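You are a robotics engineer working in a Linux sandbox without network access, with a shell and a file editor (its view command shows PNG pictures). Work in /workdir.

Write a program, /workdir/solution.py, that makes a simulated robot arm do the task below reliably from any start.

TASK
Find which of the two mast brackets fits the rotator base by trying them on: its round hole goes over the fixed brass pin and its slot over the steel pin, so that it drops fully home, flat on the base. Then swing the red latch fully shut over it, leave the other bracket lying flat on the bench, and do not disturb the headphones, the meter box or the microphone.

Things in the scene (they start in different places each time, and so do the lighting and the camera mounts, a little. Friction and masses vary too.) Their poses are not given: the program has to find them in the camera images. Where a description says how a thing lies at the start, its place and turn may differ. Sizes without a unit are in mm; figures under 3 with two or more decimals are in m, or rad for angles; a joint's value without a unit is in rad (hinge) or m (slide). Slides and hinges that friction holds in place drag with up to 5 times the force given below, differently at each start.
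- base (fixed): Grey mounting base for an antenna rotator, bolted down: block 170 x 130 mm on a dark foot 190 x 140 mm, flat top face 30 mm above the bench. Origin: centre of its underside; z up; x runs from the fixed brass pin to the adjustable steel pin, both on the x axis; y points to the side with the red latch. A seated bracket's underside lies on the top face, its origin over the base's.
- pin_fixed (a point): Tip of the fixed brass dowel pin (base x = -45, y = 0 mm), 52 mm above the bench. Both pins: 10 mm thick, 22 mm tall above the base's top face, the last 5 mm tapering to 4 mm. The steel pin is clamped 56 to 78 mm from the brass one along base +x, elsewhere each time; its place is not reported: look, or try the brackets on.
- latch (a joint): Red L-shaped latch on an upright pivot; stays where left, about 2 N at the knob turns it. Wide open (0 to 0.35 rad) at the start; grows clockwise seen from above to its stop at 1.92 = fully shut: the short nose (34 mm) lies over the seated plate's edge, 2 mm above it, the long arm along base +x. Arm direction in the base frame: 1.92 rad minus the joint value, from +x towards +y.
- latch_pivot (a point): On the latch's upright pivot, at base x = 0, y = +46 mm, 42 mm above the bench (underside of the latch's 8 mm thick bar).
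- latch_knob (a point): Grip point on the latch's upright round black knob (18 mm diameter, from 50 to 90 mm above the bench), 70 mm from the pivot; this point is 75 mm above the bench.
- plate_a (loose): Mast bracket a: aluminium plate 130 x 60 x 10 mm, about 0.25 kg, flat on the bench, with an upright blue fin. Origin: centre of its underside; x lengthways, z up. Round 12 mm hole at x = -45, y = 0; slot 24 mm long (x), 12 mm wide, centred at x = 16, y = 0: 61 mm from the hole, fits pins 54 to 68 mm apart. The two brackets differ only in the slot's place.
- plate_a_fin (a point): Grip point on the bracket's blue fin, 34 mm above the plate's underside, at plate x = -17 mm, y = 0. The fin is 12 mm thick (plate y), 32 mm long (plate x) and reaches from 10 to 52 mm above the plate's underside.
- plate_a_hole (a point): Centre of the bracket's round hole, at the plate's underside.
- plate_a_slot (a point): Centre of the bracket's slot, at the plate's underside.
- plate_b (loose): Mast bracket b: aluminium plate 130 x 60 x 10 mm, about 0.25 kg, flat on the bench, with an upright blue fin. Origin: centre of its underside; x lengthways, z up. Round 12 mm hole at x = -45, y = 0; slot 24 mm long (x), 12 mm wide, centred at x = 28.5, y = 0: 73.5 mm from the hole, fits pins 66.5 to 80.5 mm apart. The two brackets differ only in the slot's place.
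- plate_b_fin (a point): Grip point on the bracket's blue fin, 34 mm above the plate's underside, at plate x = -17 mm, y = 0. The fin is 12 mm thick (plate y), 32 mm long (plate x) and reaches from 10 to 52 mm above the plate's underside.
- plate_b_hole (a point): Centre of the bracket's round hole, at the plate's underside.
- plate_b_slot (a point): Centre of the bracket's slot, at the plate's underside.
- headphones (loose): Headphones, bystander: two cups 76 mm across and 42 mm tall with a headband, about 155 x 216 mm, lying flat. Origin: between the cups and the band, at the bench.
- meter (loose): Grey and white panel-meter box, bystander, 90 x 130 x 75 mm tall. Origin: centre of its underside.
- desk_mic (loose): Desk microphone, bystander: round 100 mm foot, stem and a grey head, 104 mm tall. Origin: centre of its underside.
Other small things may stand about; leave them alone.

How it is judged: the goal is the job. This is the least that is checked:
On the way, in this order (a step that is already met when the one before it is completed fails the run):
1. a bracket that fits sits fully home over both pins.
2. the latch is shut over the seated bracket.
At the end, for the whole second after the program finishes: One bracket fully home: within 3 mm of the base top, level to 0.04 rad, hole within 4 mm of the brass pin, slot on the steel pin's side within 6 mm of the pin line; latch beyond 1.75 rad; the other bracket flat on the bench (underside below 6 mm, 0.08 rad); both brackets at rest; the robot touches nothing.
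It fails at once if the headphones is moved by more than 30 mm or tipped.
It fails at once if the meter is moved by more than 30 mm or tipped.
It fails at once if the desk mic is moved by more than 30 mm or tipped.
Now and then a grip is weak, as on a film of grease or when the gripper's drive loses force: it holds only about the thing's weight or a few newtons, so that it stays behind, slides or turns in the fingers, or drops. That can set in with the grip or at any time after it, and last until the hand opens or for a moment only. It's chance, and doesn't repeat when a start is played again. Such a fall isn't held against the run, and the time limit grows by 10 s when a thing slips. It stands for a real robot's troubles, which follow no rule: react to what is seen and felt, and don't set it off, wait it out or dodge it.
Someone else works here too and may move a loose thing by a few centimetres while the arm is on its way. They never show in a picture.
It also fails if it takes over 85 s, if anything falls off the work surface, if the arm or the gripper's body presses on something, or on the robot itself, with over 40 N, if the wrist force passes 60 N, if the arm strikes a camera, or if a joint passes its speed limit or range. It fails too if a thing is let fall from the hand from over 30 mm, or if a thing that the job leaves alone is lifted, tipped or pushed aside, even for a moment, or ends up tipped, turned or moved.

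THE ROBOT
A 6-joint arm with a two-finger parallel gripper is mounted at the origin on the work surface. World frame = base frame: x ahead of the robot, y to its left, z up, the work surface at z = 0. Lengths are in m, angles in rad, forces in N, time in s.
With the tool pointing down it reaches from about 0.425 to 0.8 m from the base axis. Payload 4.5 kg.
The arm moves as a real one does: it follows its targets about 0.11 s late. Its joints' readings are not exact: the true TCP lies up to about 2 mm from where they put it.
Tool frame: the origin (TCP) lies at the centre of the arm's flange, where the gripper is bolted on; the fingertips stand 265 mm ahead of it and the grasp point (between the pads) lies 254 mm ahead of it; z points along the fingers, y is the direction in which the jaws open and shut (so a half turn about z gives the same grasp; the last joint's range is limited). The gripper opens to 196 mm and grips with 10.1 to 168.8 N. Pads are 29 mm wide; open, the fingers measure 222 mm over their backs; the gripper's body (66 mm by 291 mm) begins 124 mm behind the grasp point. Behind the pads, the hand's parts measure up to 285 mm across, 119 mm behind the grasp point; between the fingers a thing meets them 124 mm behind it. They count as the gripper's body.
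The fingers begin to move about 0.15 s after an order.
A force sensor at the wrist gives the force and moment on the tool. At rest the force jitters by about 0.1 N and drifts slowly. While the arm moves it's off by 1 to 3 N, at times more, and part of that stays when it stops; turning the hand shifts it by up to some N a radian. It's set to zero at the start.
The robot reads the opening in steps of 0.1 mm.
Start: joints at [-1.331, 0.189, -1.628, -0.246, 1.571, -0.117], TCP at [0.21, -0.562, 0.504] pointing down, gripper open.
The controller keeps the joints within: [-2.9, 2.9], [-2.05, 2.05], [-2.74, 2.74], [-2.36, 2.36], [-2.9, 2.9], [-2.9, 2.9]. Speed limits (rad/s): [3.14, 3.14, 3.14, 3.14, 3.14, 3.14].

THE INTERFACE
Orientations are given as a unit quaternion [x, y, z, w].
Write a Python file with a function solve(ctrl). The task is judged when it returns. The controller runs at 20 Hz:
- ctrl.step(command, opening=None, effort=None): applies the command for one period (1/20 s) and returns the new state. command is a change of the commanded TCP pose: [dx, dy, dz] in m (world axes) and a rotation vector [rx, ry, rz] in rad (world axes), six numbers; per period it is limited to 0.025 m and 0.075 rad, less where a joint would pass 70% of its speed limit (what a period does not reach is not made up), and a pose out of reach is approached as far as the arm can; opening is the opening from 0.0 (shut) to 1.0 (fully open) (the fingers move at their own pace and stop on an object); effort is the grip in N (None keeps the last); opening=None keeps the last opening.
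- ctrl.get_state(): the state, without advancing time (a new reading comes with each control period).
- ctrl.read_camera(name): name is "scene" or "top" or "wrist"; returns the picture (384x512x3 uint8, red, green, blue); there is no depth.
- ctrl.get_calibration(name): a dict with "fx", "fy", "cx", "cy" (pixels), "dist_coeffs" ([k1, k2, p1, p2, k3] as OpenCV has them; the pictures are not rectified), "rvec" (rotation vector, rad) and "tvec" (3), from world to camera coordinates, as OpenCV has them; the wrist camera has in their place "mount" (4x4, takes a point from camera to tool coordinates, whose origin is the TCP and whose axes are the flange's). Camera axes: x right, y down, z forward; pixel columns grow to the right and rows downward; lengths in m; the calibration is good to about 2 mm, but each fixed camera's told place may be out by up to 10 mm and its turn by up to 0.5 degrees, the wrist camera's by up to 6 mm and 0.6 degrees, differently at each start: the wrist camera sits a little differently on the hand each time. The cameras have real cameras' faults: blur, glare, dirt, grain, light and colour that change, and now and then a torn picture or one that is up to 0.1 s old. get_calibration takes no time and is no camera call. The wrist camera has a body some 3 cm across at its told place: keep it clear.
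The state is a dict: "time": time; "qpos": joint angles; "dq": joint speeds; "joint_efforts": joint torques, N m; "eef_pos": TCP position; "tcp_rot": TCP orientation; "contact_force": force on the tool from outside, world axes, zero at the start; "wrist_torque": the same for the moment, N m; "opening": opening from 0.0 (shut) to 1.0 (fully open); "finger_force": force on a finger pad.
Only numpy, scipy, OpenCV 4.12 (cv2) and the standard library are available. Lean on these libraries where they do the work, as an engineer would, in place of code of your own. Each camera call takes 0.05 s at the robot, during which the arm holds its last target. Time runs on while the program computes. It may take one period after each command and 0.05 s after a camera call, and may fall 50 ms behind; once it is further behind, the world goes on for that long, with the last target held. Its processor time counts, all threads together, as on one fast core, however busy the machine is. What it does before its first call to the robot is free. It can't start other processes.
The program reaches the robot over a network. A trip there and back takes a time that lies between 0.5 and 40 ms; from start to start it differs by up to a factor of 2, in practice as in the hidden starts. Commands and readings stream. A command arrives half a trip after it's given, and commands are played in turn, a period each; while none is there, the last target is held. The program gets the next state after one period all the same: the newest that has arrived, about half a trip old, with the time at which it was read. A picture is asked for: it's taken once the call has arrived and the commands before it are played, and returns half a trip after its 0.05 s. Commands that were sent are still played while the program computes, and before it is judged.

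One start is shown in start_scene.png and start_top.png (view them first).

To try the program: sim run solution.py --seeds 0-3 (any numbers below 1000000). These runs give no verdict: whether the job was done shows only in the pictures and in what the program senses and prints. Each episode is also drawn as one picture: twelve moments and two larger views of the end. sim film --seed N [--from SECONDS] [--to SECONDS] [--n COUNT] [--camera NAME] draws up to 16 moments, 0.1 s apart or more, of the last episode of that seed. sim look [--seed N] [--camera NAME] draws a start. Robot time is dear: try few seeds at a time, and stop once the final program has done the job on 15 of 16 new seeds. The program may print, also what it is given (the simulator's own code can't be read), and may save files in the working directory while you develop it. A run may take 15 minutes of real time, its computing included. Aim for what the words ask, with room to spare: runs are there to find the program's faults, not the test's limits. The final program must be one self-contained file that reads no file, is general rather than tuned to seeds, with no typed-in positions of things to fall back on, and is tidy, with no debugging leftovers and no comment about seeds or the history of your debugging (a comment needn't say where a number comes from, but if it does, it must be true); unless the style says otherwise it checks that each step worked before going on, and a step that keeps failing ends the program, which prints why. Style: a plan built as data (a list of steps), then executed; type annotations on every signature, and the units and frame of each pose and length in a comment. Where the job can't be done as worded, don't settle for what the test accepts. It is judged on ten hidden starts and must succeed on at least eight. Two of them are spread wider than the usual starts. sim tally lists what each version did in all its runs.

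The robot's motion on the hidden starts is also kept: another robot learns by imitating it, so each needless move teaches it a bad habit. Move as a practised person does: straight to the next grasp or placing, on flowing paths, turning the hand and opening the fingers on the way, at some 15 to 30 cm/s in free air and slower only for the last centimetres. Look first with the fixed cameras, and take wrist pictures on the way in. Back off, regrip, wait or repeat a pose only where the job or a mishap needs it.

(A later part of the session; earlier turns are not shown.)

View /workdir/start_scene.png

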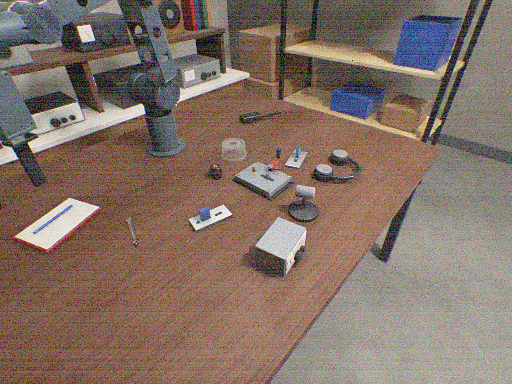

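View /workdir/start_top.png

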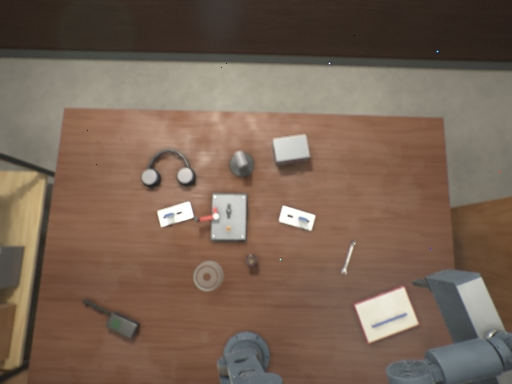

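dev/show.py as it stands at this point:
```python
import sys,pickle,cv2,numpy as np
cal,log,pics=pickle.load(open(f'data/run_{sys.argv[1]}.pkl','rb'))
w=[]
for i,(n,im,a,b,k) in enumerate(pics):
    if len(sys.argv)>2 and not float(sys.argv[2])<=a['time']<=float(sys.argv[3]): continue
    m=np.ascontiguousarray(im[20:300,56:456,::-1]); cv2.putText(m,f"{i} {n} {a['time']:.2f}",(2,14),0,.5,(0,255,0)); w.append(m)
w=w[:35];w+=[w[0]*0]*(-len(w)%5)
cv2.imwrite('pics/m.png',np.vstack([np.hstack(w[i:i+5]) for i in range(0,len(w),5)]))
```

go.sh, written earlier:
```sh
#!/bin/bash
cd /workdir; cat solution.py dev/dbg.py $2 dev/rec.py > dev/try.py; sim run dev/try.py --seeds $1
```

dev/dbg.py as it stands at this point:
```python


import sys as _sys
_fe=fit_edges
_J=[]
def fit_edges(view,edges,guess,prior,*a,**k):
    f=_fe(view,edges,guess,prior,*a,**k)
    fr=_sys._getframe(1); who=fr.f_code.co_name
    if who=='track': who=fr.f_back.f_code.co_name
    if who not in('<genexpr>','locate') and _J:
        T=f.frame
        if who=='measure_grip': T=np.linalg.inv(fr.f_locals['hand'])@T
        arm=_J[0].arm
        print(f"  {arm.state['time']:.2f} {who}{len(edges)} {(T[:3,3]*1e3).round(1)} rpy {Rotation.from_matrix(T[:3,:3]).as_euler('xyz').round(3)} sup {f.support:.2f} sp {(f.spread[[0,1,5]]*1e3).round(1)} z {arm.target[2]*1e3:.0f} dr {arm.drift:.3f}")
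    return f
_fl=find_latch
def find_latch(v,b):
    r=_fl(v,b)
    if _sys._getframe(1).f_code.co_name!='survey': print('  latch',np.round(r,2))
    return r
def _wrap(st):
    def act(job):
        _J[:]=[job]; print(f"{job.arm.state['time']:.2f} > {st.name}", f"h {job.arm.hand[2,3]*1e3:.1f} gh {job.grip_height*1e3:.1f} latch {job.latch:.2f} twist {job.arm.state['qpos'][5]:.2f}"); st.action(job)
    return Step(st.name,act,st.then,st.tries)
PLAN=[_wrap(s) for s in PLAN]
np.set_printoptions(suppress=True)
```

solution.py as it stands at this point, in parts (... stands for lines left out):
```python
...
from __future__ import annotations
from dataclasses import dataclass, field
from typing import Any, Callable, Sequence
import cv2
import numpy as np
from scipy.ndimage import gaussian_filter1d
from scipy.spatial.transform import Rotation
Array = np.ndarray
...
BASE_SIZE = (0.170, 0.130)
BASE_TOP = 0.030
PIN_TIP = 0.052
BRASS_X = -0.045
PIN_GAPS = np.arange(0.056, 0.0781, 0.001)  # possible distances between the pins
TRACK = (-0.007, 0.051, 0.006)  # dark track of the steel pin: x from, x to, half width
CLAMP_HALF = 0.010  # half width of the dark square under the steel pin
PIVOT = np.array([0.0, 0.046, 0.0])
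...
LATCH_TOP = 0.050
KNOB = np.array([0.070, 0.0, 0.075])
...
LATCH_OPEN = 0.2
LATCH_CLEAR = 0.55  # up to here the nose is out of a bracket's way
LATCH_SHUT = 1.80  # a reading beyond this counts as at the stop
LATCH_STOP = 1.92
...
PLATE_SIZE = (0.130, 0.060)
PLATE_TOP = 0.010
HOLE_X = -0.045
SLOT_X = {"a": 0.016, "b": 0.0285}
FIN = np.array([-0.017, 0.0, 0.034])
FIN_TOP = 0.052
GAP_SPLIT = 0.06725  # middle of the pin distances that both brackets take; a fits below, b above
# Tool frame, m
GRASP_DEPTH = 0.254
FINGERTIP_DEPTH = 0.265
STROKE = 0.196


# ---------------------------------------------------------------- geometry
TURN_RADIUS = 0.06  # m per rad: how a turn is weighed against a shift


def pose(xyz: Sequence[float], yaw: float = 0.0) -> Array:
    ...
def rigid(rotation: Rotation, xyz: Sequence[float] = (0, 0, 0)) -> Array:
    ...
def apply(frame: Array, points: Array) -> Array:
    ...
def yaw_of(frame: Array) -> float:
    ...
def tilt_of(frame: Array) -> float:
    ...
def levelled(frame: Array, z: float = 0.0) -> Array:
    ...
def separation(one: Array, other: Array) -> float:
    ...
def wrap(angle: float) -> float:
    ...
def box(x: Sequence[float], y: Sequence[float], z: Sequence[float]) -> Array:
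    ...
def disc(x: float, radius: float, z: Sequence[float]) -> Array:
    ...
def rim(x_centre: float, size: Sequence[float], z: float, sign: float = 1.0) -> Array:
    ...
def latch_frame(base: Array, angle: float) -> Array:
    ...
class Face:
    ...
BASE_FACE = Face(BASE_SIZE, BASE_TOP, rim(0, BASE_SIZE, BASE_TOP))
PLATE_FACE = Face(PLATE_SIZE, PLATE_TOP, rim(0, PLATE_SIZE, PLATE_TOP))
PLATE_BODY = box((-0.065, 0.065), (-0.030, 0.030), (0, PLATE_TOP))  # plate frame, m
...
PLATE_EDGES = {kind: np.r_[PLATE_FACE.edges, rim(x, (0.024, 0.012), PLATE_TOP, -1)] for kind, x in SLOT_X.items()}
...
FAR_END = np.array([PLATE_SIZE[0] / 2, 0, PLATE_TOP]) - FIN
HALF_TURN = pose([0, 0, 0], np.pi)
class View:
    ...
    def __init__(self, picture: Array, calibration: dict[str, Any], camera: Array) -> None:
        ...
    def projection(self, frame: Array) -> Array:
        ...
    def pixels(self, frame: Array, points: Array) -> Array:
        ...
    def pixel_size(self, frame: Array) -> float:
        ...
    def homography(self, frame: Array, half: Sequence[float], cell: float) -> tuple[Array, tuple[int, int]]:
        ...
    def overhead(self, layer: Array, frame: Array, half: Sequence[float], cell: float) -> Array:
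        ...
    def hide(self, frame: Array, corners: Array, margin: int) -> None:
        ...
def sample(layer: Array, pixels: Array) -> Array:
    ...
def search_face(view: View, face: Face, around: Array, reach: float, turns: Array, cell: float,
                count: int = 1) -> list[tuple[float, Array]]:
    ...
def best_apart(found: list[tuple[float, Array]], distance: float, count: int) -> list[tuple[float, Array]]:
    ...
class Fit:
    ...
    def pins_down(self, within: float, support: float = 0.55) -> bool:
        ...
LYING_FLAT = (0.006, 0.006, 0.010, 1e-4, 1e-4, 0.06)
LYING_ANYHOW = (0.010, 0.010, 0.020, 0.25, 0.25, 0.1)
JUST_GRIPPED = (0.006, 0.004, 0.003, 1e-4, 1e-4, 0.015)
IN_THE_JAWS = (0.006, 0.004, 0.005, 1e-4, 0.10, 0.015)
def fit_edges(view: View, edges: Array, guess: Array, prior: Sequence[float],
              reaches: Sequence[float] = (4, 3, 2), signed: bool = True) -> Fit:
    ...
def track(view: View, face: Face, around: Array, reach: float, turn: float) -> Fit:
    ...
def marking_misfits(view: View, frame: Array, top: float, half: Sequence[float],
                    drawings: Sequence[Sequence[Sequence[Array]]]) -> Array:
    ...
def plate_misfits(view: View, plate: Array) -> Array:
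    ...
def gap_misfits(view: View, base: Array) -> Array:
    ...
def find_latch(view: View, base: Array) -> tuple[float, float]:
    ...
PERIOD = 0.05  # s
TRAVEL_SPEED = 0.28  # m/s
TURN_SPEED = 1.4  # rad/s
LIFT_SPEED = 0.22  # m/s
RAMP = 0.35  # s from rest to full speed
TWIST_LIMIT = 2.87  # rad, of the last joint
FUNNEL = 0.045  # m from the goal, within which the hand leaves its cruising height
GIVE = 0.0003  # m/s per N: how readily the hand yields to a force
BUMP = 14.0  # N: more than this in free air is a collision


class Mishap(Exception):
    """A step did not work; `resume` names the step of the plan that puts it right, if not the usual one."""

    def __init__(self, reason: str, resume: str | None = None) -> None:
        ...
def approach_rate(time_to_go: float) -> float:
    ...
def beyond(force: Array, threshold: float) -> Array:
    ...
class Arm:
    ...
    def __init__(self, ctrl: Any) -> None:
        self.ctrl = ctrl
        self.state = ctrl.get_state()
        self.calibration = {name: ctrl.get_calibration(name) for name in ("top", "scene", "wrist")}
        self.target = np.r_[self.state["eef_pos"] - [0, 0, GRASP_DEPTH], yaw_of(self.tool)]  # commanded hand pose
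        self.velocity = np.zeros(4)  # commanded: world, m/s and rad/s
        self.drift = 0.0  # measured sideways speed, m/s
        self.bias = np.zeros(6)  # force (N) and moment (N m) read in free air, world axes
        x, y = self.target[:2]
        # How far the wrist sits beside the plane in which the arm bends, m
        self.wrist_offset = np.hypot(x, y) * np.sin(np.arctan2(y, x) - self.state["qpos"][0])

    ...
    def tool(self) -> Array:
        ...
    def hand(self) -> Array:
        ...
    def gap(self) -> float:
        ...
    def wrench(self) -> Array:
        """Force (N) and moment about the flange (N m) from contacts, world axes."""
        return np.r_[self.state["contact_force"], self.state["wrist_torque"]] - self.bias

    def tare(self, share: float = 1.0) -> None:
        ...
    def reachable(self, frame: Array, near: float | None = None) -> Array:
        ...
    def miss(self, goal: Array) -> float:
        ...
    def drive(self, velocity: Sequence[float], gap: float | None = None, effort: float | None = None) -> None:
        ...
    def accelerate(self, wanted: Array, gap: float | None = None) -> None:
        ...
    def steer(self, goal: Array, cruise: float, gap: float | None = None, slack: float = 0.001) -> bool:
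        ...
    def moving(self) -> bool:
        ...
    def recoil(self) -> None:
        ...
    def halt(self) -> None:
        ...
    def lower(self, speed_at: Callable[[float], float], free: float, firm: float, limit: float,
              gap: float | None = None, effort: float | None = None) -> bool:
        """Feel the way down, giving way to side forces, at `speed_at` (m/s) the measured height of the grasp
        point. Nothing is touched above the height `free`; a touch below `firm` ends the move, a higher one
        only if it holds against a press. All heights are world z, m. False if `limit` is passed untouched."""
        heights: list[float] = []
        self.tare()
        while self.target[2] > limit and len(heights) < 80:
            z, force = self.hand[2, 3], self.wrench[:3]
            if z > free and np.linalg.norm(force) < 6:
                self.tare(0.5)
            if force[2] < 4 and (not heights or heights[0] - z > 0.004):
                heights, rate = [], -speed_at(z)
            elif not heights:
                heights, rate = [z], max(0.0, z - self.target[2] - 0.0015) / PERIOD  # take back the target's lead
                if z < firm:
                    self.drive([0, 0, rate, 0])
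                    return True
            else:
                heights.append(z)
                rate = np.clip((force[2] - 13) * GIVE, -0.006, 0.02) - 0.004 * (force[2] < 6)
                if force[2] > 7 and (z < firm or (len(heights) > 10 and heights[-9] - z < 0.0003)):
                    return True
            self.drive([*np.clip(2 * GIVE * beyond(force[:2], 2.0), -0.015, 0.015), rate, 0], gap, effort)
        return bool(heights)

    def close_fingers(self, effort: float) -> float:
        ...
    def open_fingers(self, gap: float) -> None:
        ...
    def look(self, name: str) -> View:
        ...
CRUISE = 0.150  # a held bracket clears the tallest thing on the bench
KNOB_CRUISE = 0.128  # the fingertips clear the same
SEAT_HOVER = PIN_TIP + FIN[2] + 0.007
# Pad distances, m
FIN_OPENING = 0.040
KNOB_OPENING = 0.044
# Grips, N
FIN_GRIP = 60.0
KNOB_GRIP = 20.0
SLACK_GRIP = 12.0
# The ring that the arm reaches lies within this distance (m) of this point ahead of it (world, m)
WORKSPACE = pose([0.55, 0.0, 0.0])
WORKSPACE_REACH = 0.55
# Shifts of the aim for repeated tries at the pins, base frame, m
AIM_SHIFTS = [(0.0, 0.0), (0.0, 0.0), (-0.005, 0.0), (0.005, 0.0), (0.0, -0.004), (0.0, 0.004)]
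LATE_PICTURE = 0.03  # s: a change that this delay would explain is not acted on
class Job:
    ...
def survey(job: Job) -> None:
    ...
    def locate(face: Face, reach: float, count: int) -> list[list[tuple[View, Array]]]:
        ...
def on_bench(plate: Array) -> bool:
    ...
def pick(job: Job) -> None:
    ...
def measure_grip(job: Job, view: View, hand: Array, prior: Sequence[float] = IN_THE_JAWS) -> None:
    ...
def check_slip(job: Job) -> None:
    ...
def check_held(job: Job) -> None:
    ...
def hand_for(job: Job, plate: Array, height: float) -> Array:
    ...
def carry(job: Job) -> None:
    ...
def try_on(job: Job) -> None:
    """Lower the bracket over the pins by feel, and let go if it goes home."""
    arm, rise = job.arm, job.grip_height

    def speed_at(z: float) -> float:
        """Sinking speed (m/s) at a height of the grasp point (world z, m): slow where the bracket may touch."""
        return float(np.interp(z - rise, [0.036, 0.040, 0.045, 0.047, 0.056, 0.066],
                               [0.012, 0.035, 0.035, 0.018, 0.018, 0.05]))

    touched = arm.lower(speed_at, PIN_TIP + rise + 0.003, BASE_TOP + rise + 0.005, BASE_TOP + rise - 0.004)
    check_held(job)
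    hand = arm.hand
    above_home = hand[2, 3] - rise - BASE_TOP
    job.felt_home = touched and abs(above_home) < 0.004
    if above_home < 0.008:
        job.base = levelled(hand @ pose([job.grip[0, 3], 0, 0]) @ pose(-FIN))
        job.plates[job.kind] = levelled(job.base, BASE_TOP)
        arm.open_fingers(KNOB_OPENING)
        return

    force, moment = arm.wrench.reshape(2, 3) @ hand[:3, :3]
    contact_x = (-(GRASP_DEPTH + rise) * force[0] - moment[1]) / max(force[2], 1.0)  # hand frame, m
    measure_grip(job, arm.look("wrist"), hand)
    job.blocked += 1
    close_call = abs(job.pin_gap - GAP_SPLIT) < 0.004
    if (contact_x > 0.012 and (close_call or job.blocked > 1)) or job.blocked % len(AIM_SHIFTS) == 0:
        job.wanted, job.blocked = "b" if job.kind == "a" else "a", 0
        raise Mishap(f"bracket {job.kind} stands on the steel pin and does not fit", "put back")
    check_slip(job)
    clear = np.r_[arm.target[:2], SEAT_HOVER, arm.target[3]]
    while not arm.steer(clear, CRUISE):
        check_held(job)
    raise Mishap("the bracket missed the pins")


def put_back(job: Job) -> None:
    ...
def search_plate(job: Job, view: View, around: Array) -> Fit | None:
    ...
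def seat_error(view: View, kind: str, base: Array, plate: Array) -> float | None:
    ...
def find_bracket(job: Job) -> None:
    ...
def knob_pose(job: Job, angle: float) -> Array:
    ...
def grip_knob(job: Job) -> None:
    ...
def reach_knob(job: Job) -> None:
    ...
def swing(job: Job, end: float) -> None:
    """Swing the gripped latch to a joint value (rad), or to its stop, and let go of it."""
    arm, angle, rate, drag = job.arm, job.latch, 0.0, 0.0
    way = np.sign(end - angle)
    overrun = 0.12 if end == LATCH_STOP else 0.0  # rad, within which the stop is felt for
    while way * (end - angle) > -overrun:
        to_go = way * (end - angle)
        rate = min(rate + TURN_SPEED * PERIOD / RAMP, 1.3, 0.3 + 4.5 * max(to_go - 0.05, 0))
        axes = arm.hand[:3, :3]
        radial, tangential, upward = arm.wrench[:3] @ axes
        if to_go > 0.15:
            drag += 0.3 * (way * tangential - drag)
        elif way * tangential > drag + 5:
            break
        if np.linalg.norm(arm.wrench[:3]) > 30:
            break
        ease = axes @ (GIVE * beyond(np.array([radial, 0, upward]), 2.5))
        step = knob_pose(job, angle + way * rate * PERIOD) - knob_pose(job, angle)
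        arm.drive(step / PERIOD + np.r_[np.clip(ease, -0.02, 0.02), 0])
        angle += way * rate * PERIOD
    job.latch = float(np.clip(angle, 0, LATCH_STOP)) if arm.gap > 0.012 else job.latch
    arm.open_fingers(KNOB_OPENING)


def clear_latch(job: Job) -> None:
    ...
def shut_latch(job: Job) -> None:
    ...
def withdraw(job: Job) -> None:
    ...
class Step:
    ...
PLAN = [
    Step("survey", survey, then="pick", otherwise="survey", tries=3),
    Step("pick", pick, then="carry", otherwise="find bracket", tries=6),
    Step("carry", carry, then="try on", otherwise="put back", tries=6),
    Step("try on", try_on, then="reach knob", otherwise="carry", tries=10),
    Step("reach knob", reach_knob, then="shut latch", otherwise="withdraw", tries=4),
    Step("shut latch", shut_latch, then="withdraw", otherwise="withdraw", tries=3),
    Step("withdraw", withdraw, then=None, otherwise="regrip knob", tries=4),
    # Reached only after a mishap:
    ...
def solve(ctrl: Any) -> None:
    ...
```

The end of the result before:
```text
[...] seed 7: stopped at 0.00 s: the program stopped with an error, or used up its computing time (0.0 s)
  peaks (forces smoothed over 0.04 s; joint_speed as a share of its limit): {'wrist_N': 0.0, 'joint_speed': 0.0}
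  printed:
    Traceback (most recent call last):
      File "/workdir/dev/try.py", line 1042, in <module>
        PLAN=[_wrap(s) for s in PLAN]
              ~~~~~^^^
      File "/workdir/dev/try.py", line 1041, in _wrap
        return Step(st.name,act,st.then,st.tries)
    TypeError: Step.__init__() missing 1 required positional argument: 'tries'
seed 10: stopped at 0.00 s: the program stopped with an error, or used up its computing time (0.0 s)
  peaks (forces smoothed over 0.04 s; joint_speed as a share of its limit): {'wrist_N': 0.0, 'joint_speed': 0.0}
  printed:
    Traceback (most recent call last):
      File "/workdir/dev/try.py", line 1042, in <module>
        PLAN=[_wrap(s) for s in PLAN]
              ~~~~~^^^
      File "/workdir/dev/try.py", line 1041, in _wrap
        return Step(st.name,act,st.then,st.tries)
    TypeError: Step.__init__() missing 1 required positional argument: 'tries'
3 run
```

```bash
cd /workdir; sed -i 's/st.then,st.tries/st.then,st.otherwise,st.tries/' dev/dbg.py; sed -i 's#; sim run#; python3 dev/try.py \&\& sim run#' dev/go.sh; wc -l solution.py; dev/go.sh 4,7,10 dev/inj_wrong.py | grep -v "measure_grip\|carry74\|pick48"
```

```text
1017 solution.py
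seed 4: ran (14.92 s, 0.34 s of it while the program computed)
  peaks (forces smoothed over 0.04 s; joint_speed as a share of its limit): {'wrist_N': 24.52, 'joint_speed': 0.58}
  printed:
    the pins look 69.3 mm apart: trying bracket b first
    0.18 > pick h 249.0 gh 34.0 latch 0.12 twist -0.12
    3.31 > carry h 35.4 gh 35.4 latch 0.12 twist 2.72
    6.88 > try on h 104.1 gh 35.4 latch 0.12 twist 0.26
      lower True 67.1 [-3.1 -3.4 16.7] [-0.91  1.69  0.1 ] cx -47
    8.32 > reach knob h 66.8 gh 35.4 latch 0.12 twist 0.28
      8.68 reach_knob74 [488.6  38.5  -5.9] rpy [ 0.     0.    -0.332] sup 0.91 sp [0.4 0.1 2.5] z 99 dr 0.001
      8.68 seat_error58 [490.9  37.6  30.5] rpy [-0.    -0.047 -0.32 ] sup 0.91 sp [0.6 0.2 5.3] z 99 dr 0.001
      latch [  0.14 127.28]
    10.78 > shut latch h 77.0 gh 35.4 latch 0.14 twist -1.29
    13.03 > withdraw h 77.0 gh 35.4 latch 1.92 twist 0.39
      13.62 withdraw74 [489.3  37.7  -3.3] rpy [-0.     0.    -0.326] sup 1.00 sp [1.5 0.7 4.1] z 128 dr 0.000
      latch [ 1.9  29.42]
    done: bracket a is home and the latch stands at 1.90 rad
    log data/run_79996.pkl
seed 7: ran (27.47 s, 0.27 s of it while the program computed)
  peaks (forces smoothed over 0.04 s; joint_speed as a share of its limit): {'wrist_N': 13.39, 'joint_speed': 0.6}
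  printed:
    the pins look 61.5 mm apart: trying bracket a first
    0.11 > pick h 249.0 gh 34.0 latch 0.30 twist -0.12
    3.93 > carry h 35.3 gh 35.3 latch 0.30 twist -2.30
    6.64 > try on h 104.8 gh 35.3 latch 0.30 twist 0.10
      lower True 83.4 [-4.4  0.8  9.1] [ 0.13  1.18 -0.01] cx 10
    8.1 s, try on: the bracket missed the pins
    8.09 > carry h 86.4 gh 35.3 latch 0.30 twist 0.09
    8.34 > try on h 93.2 gh 35.3 latch 0.30 twist 0.09
      lower True 83.0 [-5.1 -0.1 12.8] [-0.05  1.26  0.01] cx 16
    9.8 s, try on: bracket b stands on the steel pin and does not fit
    9.80 > put back h 83.0 gh 35.3 latch 0.30 twist 0.09
      lower True 35.3 [ 1.5  1.6 14.5] [ 0.67 -0.81  0.05] cx 26
      13.50 put_back48 [ 505.5 -236.6    4.2] rpy [ 0.    -0.     1.717] sup 1.00 sp [0.5 0.2 4.9] z 34 dr 0.003
    13.50 > pick h 34.7 gh 35.3 latch 0.30 twist -2.30
    17.31 > carry h 36.2 gh 36.2 latch 0.30 twist 1.11
    19.57 > try on h 104.3 gh 36.2 latch 0.30 twist 0.09
      lower True 66.3 [-1.4  0.3  7.9] [0.09 0.28 0.02] cx 14
    21.22 > reach knob h 66.1 gh 36.2 latch 0.30 twist 0.09
      21.62 reach_knob74 [618.9  -8.3  -1.3] rpy [-0.     0.    -0.214] sup 0.96 sp [0.4 0.1 2.1] z 106 dr 0.002
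      21.62 seat_error58 [620.4  -8.5  34.7] rpy [-0.    -0.047 -0.212] sup 0.94 sp [0.5 0.2 5.1] z 106 dr 0.002
      latch [  0.32 109.36]
    23.57 > shut latch h 77.1 gh 36.2 latch 0.32 twist -1.33
    25.57 > withdraw h 77.2 gh 36.2 latch 1.92 twist 0.19
      26.18 withdraw74 [621.4  -9.5  -1.5] rpy [-0.     0.    -0.212] sup 0.96 sp [1.5 0.7 4.1] z 128 dr 0.000
      latch [ 1.92 37.65]
    done: bracket a is home and the latch stands at 1.92 rad
    log data/run_62086.pkl
seed 10: ran (18.77 s, 0.3 s of it while the program computed)
  peaks (forces smoothed over 0.04 s; joint_speed as a share of its limit): {'wrist_N': 33.31, 'joint_speed': 0.57}
  printed:
    the pins look 68.9 mm apart: trying bracket b first
    0.10 > pick h 249.0 gh 34.0 latch 0.04 twist -0.12
    5.06 > carry h 36.1 gh 36.1 latch 0.04 twist 1.95
    7.53 > try on h 97.5 gh 36.1 latch 0.04 twist 0.22
      lower True 66.1 [-1.2 -0.5  6.3] [-0.    0.4   0.02] cx -10
    9.18 > reach knob h 65.9 gh 36.1 latch 0.04 twist 0.23
      9.57 reach_knob74 [635.6  40.2  -4.7] rpy [ 0.    -0.    -0.281] sup 0.84 sp [0.4 0.2 2.6] z 106 dr 0.001
      9.57 seat_error58 [636.6  40.5  31.2] rpy [-0.    -0.039 -0.272] sup 0.89 sp [0.6 0.2 5.1] z 106 dr 0.001
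      latch [ 0.08 80.78]
    11.68 > shut latch h 77.2 gh 36.1 latch 0.08 twist -1.44
    13.12 > withdraw h 77.2 gh 36.1 latch 1.52 twist -0.10
      14.32 withdraw74 [635.5  41.   -3.4] rpy [ 0.     0.    -0.279] sup 0.89 sp [0.2 0.4 2. ] z 150 dr 0.016
      latch [  1.38 104.43]
    14.3 s, withdraw: the latch stands at 1.38 rad
    14.32 > regrip knob h 151.1 gh 36.1 latch 1.38 twist 0.32
    15.57 > shut latch h 79.7 gh 36.1 latch 1.38 twist -0.23
    16.88 > withdraw h 79.2 gh 36.1 latch 1.92 twist 0.34
      17.48 withdraw74 [636.6  40.1  -0.8] rpy [-0.     0.    -0.275] sup 0.88 sp [1.5 0.6 4.1] z 128 dr 0.000
      latch [ 1.92 31.1 ]
    done: bracket a is home and the latch stands at 1.92 rad
    log data/run_4780.pkl
seed 4 drawn, picture: /workdir/pics/film_16_4.png
seed 7 drawn, picture: /workdir/pics/film_16_7.png
seed 10 drawn, picture: /workdir/pics/film_16_10.png
3 run
```

```bash
cd /workdir; grep -n "^def \|^class " solution.py | awk -F'[:(]' '{print $2}' | sort | uniq -d; cat > dev/t_f.py <<'E'
import sys,pickle,glob,numpy as np
from scipy.spatial.transform import Rotation as R
np.set_printoptions(suppress=True)
for f in glob.glob('data/run_*'):
    cal,log,pics=pickle.load(open(f,'rb'))
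    S=[l[3] for l in log if abs(l[3]['finger_force']-20)<4]
    if not S: continue
    F=np.array([s['contact_force'] for s in S]);M=np.array([s['wrist_torque'] for s in S])
    print(f,np.polyfit(F[:,0],M[:,1],1).round(3),np.polyfit(F[:,1],M[:,0],1).round(3))
cal,log,pics=pickle.load(open('data/run_4780.pkl','rb'))
for c,o,e,s in log:
    if 11.3<s['time']<13.2:
        Rm=R.from_quat(s['tcp_rot']).as_matrix()*[1,-1,-1]
        print(round(s['time'],2),(s['contact_force']@Rm).round(1),(s['wrist_torque']@Rm).round(2),round(s['opening']*196,1),round(s['finger_force'],1),round(s['eef_pos'][2]*1e3-254,1))
E
python3 dev/t_f.py; python3 dev/show.py 4780 9 20
```

View /workdir/pics/m.png

```text
data/run_3721.pkl [-0.265 -0.072] [ 0.261 -0.01 ]
data/run_5616.pkl [-0.265 -0.303] [0.243 0.272]
data/run_76851.pkl [-0.274 -0.18 ] [0.25  0.191]
data/run_3250.pkl [-0.272  0.003] [0.267 0.122]
data/run_87833.pkl [-0.28  -0.001] [0.266 0.143]
data/run_62682.pkl [-0.256  0.021] [ 0.255 -0.247]
data/run_79996.pkl [-0.279  0.24 ] [ 0.28  -0.118]
data/run_4780.pkl [-0.277  0.121] [0.264 0.14 ]
data/run_62086.pkl [-0.271 -0.055] [0.254 0.085]
11.32 [-0.4 -0.2 -1.7] [ 0.02 -0.03  0.01] 44.0 0.0 80.6
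11.38 [-0.2 -0.1 -1.8] [ 0.04 -0.02 -0.  ] 44.0 0.0 78.1
11.43 [-0.3 -0.2 -0.8] [ 0.03 -0.01  0.01] 44.0 0.0 77.3
11.47 [-0.1 -0.5 -0.1] [-0.   -0.01 -0.  ] 39.1 0.0 77.2
11.53 [-0.5 -0.6  0.2] [-0.   -0.02 -0.  ] 30.3 0.0 77.2
11.57 [-0.2 -0.7  0.1] [ 0.   -0.02 -0.01] 20.0 0.0 77.2
11.62 [ 1.  -3.2 -0.3] [-0.6  -0.39  0.06] 17.7 19.9 77.3
11.68 [ 1.  -2.8  0.5] [-0.58 -0.42  0.05] 17.7 19.9 77.2
11.72 [ 1.1 -2.3  1.9] [-0.44 -0.44  0.05] 17.7 20.0 77.2
11.78 [1.1 5.2 7.9] [ 1.69 -0.29  0.11] 17.7 20.0 77.1
11.82 [-0.9  5.9  8.5] [1.7  0.27 0.17] 17.7 20.0 77.1
11.88 [-2.6  5.4  8.7] [1.55 0.62 0.24] 17.7 20.0 77.1
11.93 [-2.6  4.7  6.7] [1.41 0.6  0.29] 17.7 20.0 77.1
11.97 [-1.6  3.8  6.2] [1.26 0.32 0.34] 17.7 20.0 77.1
12.03 [-0.1  2.9  5.2] [ 1.11 -0.07  0.38] 17.7 20.0 77.1
12.07 [1.4 4.1 5. ] [ 1.3  -0.05  0.33] 17.7 20.0 77.1
12.12 [0.5 3.7 4.9] [ 1.32 -0.2   0.32] 17.7 20.0 77.1
12.18 [1.5 3.5 5.4] [ 1.34 -0.34  0.31] 17.7 20.0 77.2
12.22 [1.  3.2 4.9] [ 1.36 -0.52  0.3 ] 17.7 20.0 77.2
12.28 [1.5 3.7 3.7] [ 1.41 -0.71  0.3 ] 17.7 20.0 77.2
12.32 [3.4 4.3 3.3] [ 1.44 -0.94  0.29] 17.7 20.0 77.2
12.38 [4.9 5.6 3.2] [ 1.48 -1.18  0.27] 17.7 20.0 77.2
12.43 [5.1 5.3 3.1] [ 1.56 -1.48  0.27] 17.7 20.0 77.2
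12.47 [6.4 6.7 0.6] [ 1.64 -1.81  0.24] 17.7 20.0 77.2
12.53 [ 7.   6.  -0.5] [ 1.73 -2.19  0.23] 17.7 20.0 77.3
12.57 [ 8.6  6.9 -1.4] [ 1.84 -2.6   0.21] 17.7 20.0 77.3
12.62 [11.2  7.1 -2.6] [ 1.96 -3.05  0.19] 17.7 20.0 77.3
12.68 [13.5  6.7 -5. ] [ 2.11 -3.58  0.18] 17.7 20.0 77.4
12.72 [15.4  8.1 -5.9] [ 2.28 -4.16  0.14] 17.7 20.0 77.4
12.78 [18.4  9.3 -7.8] [ 2.48 -4.79  0.12] 17.7 20.0 77.4
12.82 [20.2 10.2 -8.9] [ 2.68 -5.46  0.09] 17.7 20.0 77.5
12.88 [ 22.8  10.2 -11.6] [ 2.92 -6.17  0.05] 17.7 20.0 77.5
12.93 [ 25.7  11.  -12.5] [ 3.15 -6.88  0.04] 17.7 20.0 77.6
12.97 [ 27.9  10.9 -14.8] [ 3.16 -7.56 -0.04] 17.7 20.0 77.6
13.03 [ 27.8  11.7 -15.1] [ 3.34 -7.54 -0.13] 17.7 20.0 77.6
13.07 [ 27.4  13.3 -15.1] [ 3.51 -7.4  -0.16] 17.7 20.1 77.6
13.12 [2.  2.2 1.1] [ 0.43 -0.38 -0.01] 22.5 0.7 77.2
13.18 [-0.6 -1.1 -0.5] [-0.16  0.06  0.01] 31.3 0.0 76.6
```

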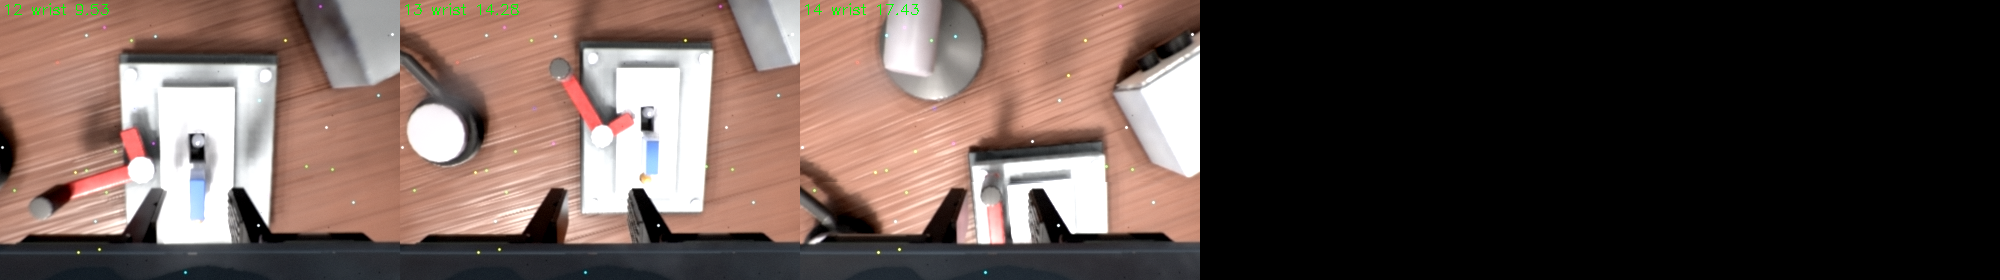

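```bash
cd /workdir; python3 - <<'E'
exec(open('dev/ed.py').read())
rep("GIVE = 0.0003  # m/s per N: how readily the hand yields to a force","GIVE = np.array([0.0010, 0.0010, 0.0003])  # m/s per N, world axes: how readily the hand yields to a force")
rep("2 * GIVE * beyond(force[:2], 2.0)","0.6 * GIVE[:2] * beyond(force[:2], 2.0)")
rep("(force[2] - 13) * GIVE","(force[2] - 13) * GIVE[2]")
rep('''        radial, tangential, upward = arm.wrench[:3] @ axes''','''        radial, tangential, _ = arm.wrench[:3] @ axes''')
rep("ease = axes @ (GIVE * beyond(np.array([radial, 0, upward]), 2.5))","ease = GIVE * axes[:, 0] * beyond(radial, 1.5)")
rep("KNOB_GRIP = 20.0","KNOB_GRIP = 15.0")
rep("STROKE = 0.196\n","SENSOR_DEPTH = -0.018  # the point about which the wrist's moment is read\nSTROKE = 0.196\n")
rep("-(GRASP_DEPTH + rise) * force[0]","-(GRASP_DEPTH - SENSOR_DEPTH + rise) * force[0]")
rep("contact_x > 0.012","contact_x > 0.005")
rep("moment about the flange (N m)","moment (N m)")
save()
E
cat > dev/t_gap.py <<'E'
import sys,pickle,glob; sys.path.insert(0,'.')
import solution as S
from solution import *
class C:
    def __init__(s,cal,p): s.cal=cal; s.p=p
    def get_state(s): return s.p[2]
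    def get_calibration(s,n): return s.cal[n]
    def read_camera(s,n): return s.p[1]
est=lambda m:round(1e3*np.average(PIN_GAPS,weights=np.exp(-20*m)),1)
tiles=[]
for f in sorted(glob.glob('data/run_*')):
    cal,log,pics=pickle.load(open(f,'rb'))
    V=[Arm(C(cal,p)).look(p[0]) for p in pics]
    b=search_face(V[0],BASE_FACE,WORKSPACE,.3,np.arange(-.8,.8,.1),.005)[0][1]
    out=f
    for v,p in zip(V,pics):
        if p[0]!='wrist':
            fit=track(v,BASE_FACE,b,.03,.08); m=gap_misfits(v,fit.frame); out+=f" {p[0]} {est(m)} ({m.max():.2f},{fit.support:.2f})"
    # seated picture
    for v,p in zip(V,pics):
        if p[0]=='wrist' and abs(p[2]['opening']*196-44)<8 and p[2]['eef_pos'][2]<.365 and np.linalg.norm(p[2]['eef_pos'][:2]-b[:2,3])<.035:
            fit=track(v,BASE_FACE,b,.03,.08)
            t=v.overhead(v.rgb,fit.frame@pose([.022,0,.052]),(.03,.012),.0001*2).clip(0,255).astype(np.uint8)
            for g in range(56,80,2): x=int((g-67+30)*5); cv2.line(t,(x,0),(x,25 if g%10==0 else 12),(0,255,0))
            cv2.putText(t,out[9:].replace('scene','s').replace('top','t').replace('.pkl',''),(0,115),0,.36,(0,160,0)); tiles.append(t); break
    print(out)
tiles+=[tiles[0]*0]*(-len(tiles)%4)
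cv2.imwrite('pics/m.png',cv2.resize(np.vstack([np.hstack(tiles[i:i+4]) for i in range(0,len(tiles),4)])[...,::-1],None,fx=1.5,fy=1.5))
E
python3 dev/t_gap.py
```

View /workdir/pics/m.png

```text
data/run_3250.pkl top 59.5 (0.88,0.96)
data/run_3721.pkl top 69.7 (0.74,0.97) scene 69.4 (1.22,0.92)
data/run_4780.pkl top 66.4 (0.56,0.95) scene 69.4 (1.13,0.92)
data/run_5616.pkl top 74.5 (1.05,0.96) scene 74.8 (0.80,0.97)
data/run_62086.pkl top 62.4 (1.24,0.96) scene 60.8 (1.01,0.92)
data/run_62682.pkl top 64.4 (1.01,0.97) scene 63.4 (1.59,0.95)
data/run_76851.pkl top 76.9 (0.70,0.93) scene 77.8 (0.93,0.95)
data/run_79996.pkl top 69.2 (1.10,0.95) scene 71.0 (0.58,0.92)
data/run_87833.pkl top 59.4 (1.24,0.97) scene 58.3 (1.09,0.91)
```

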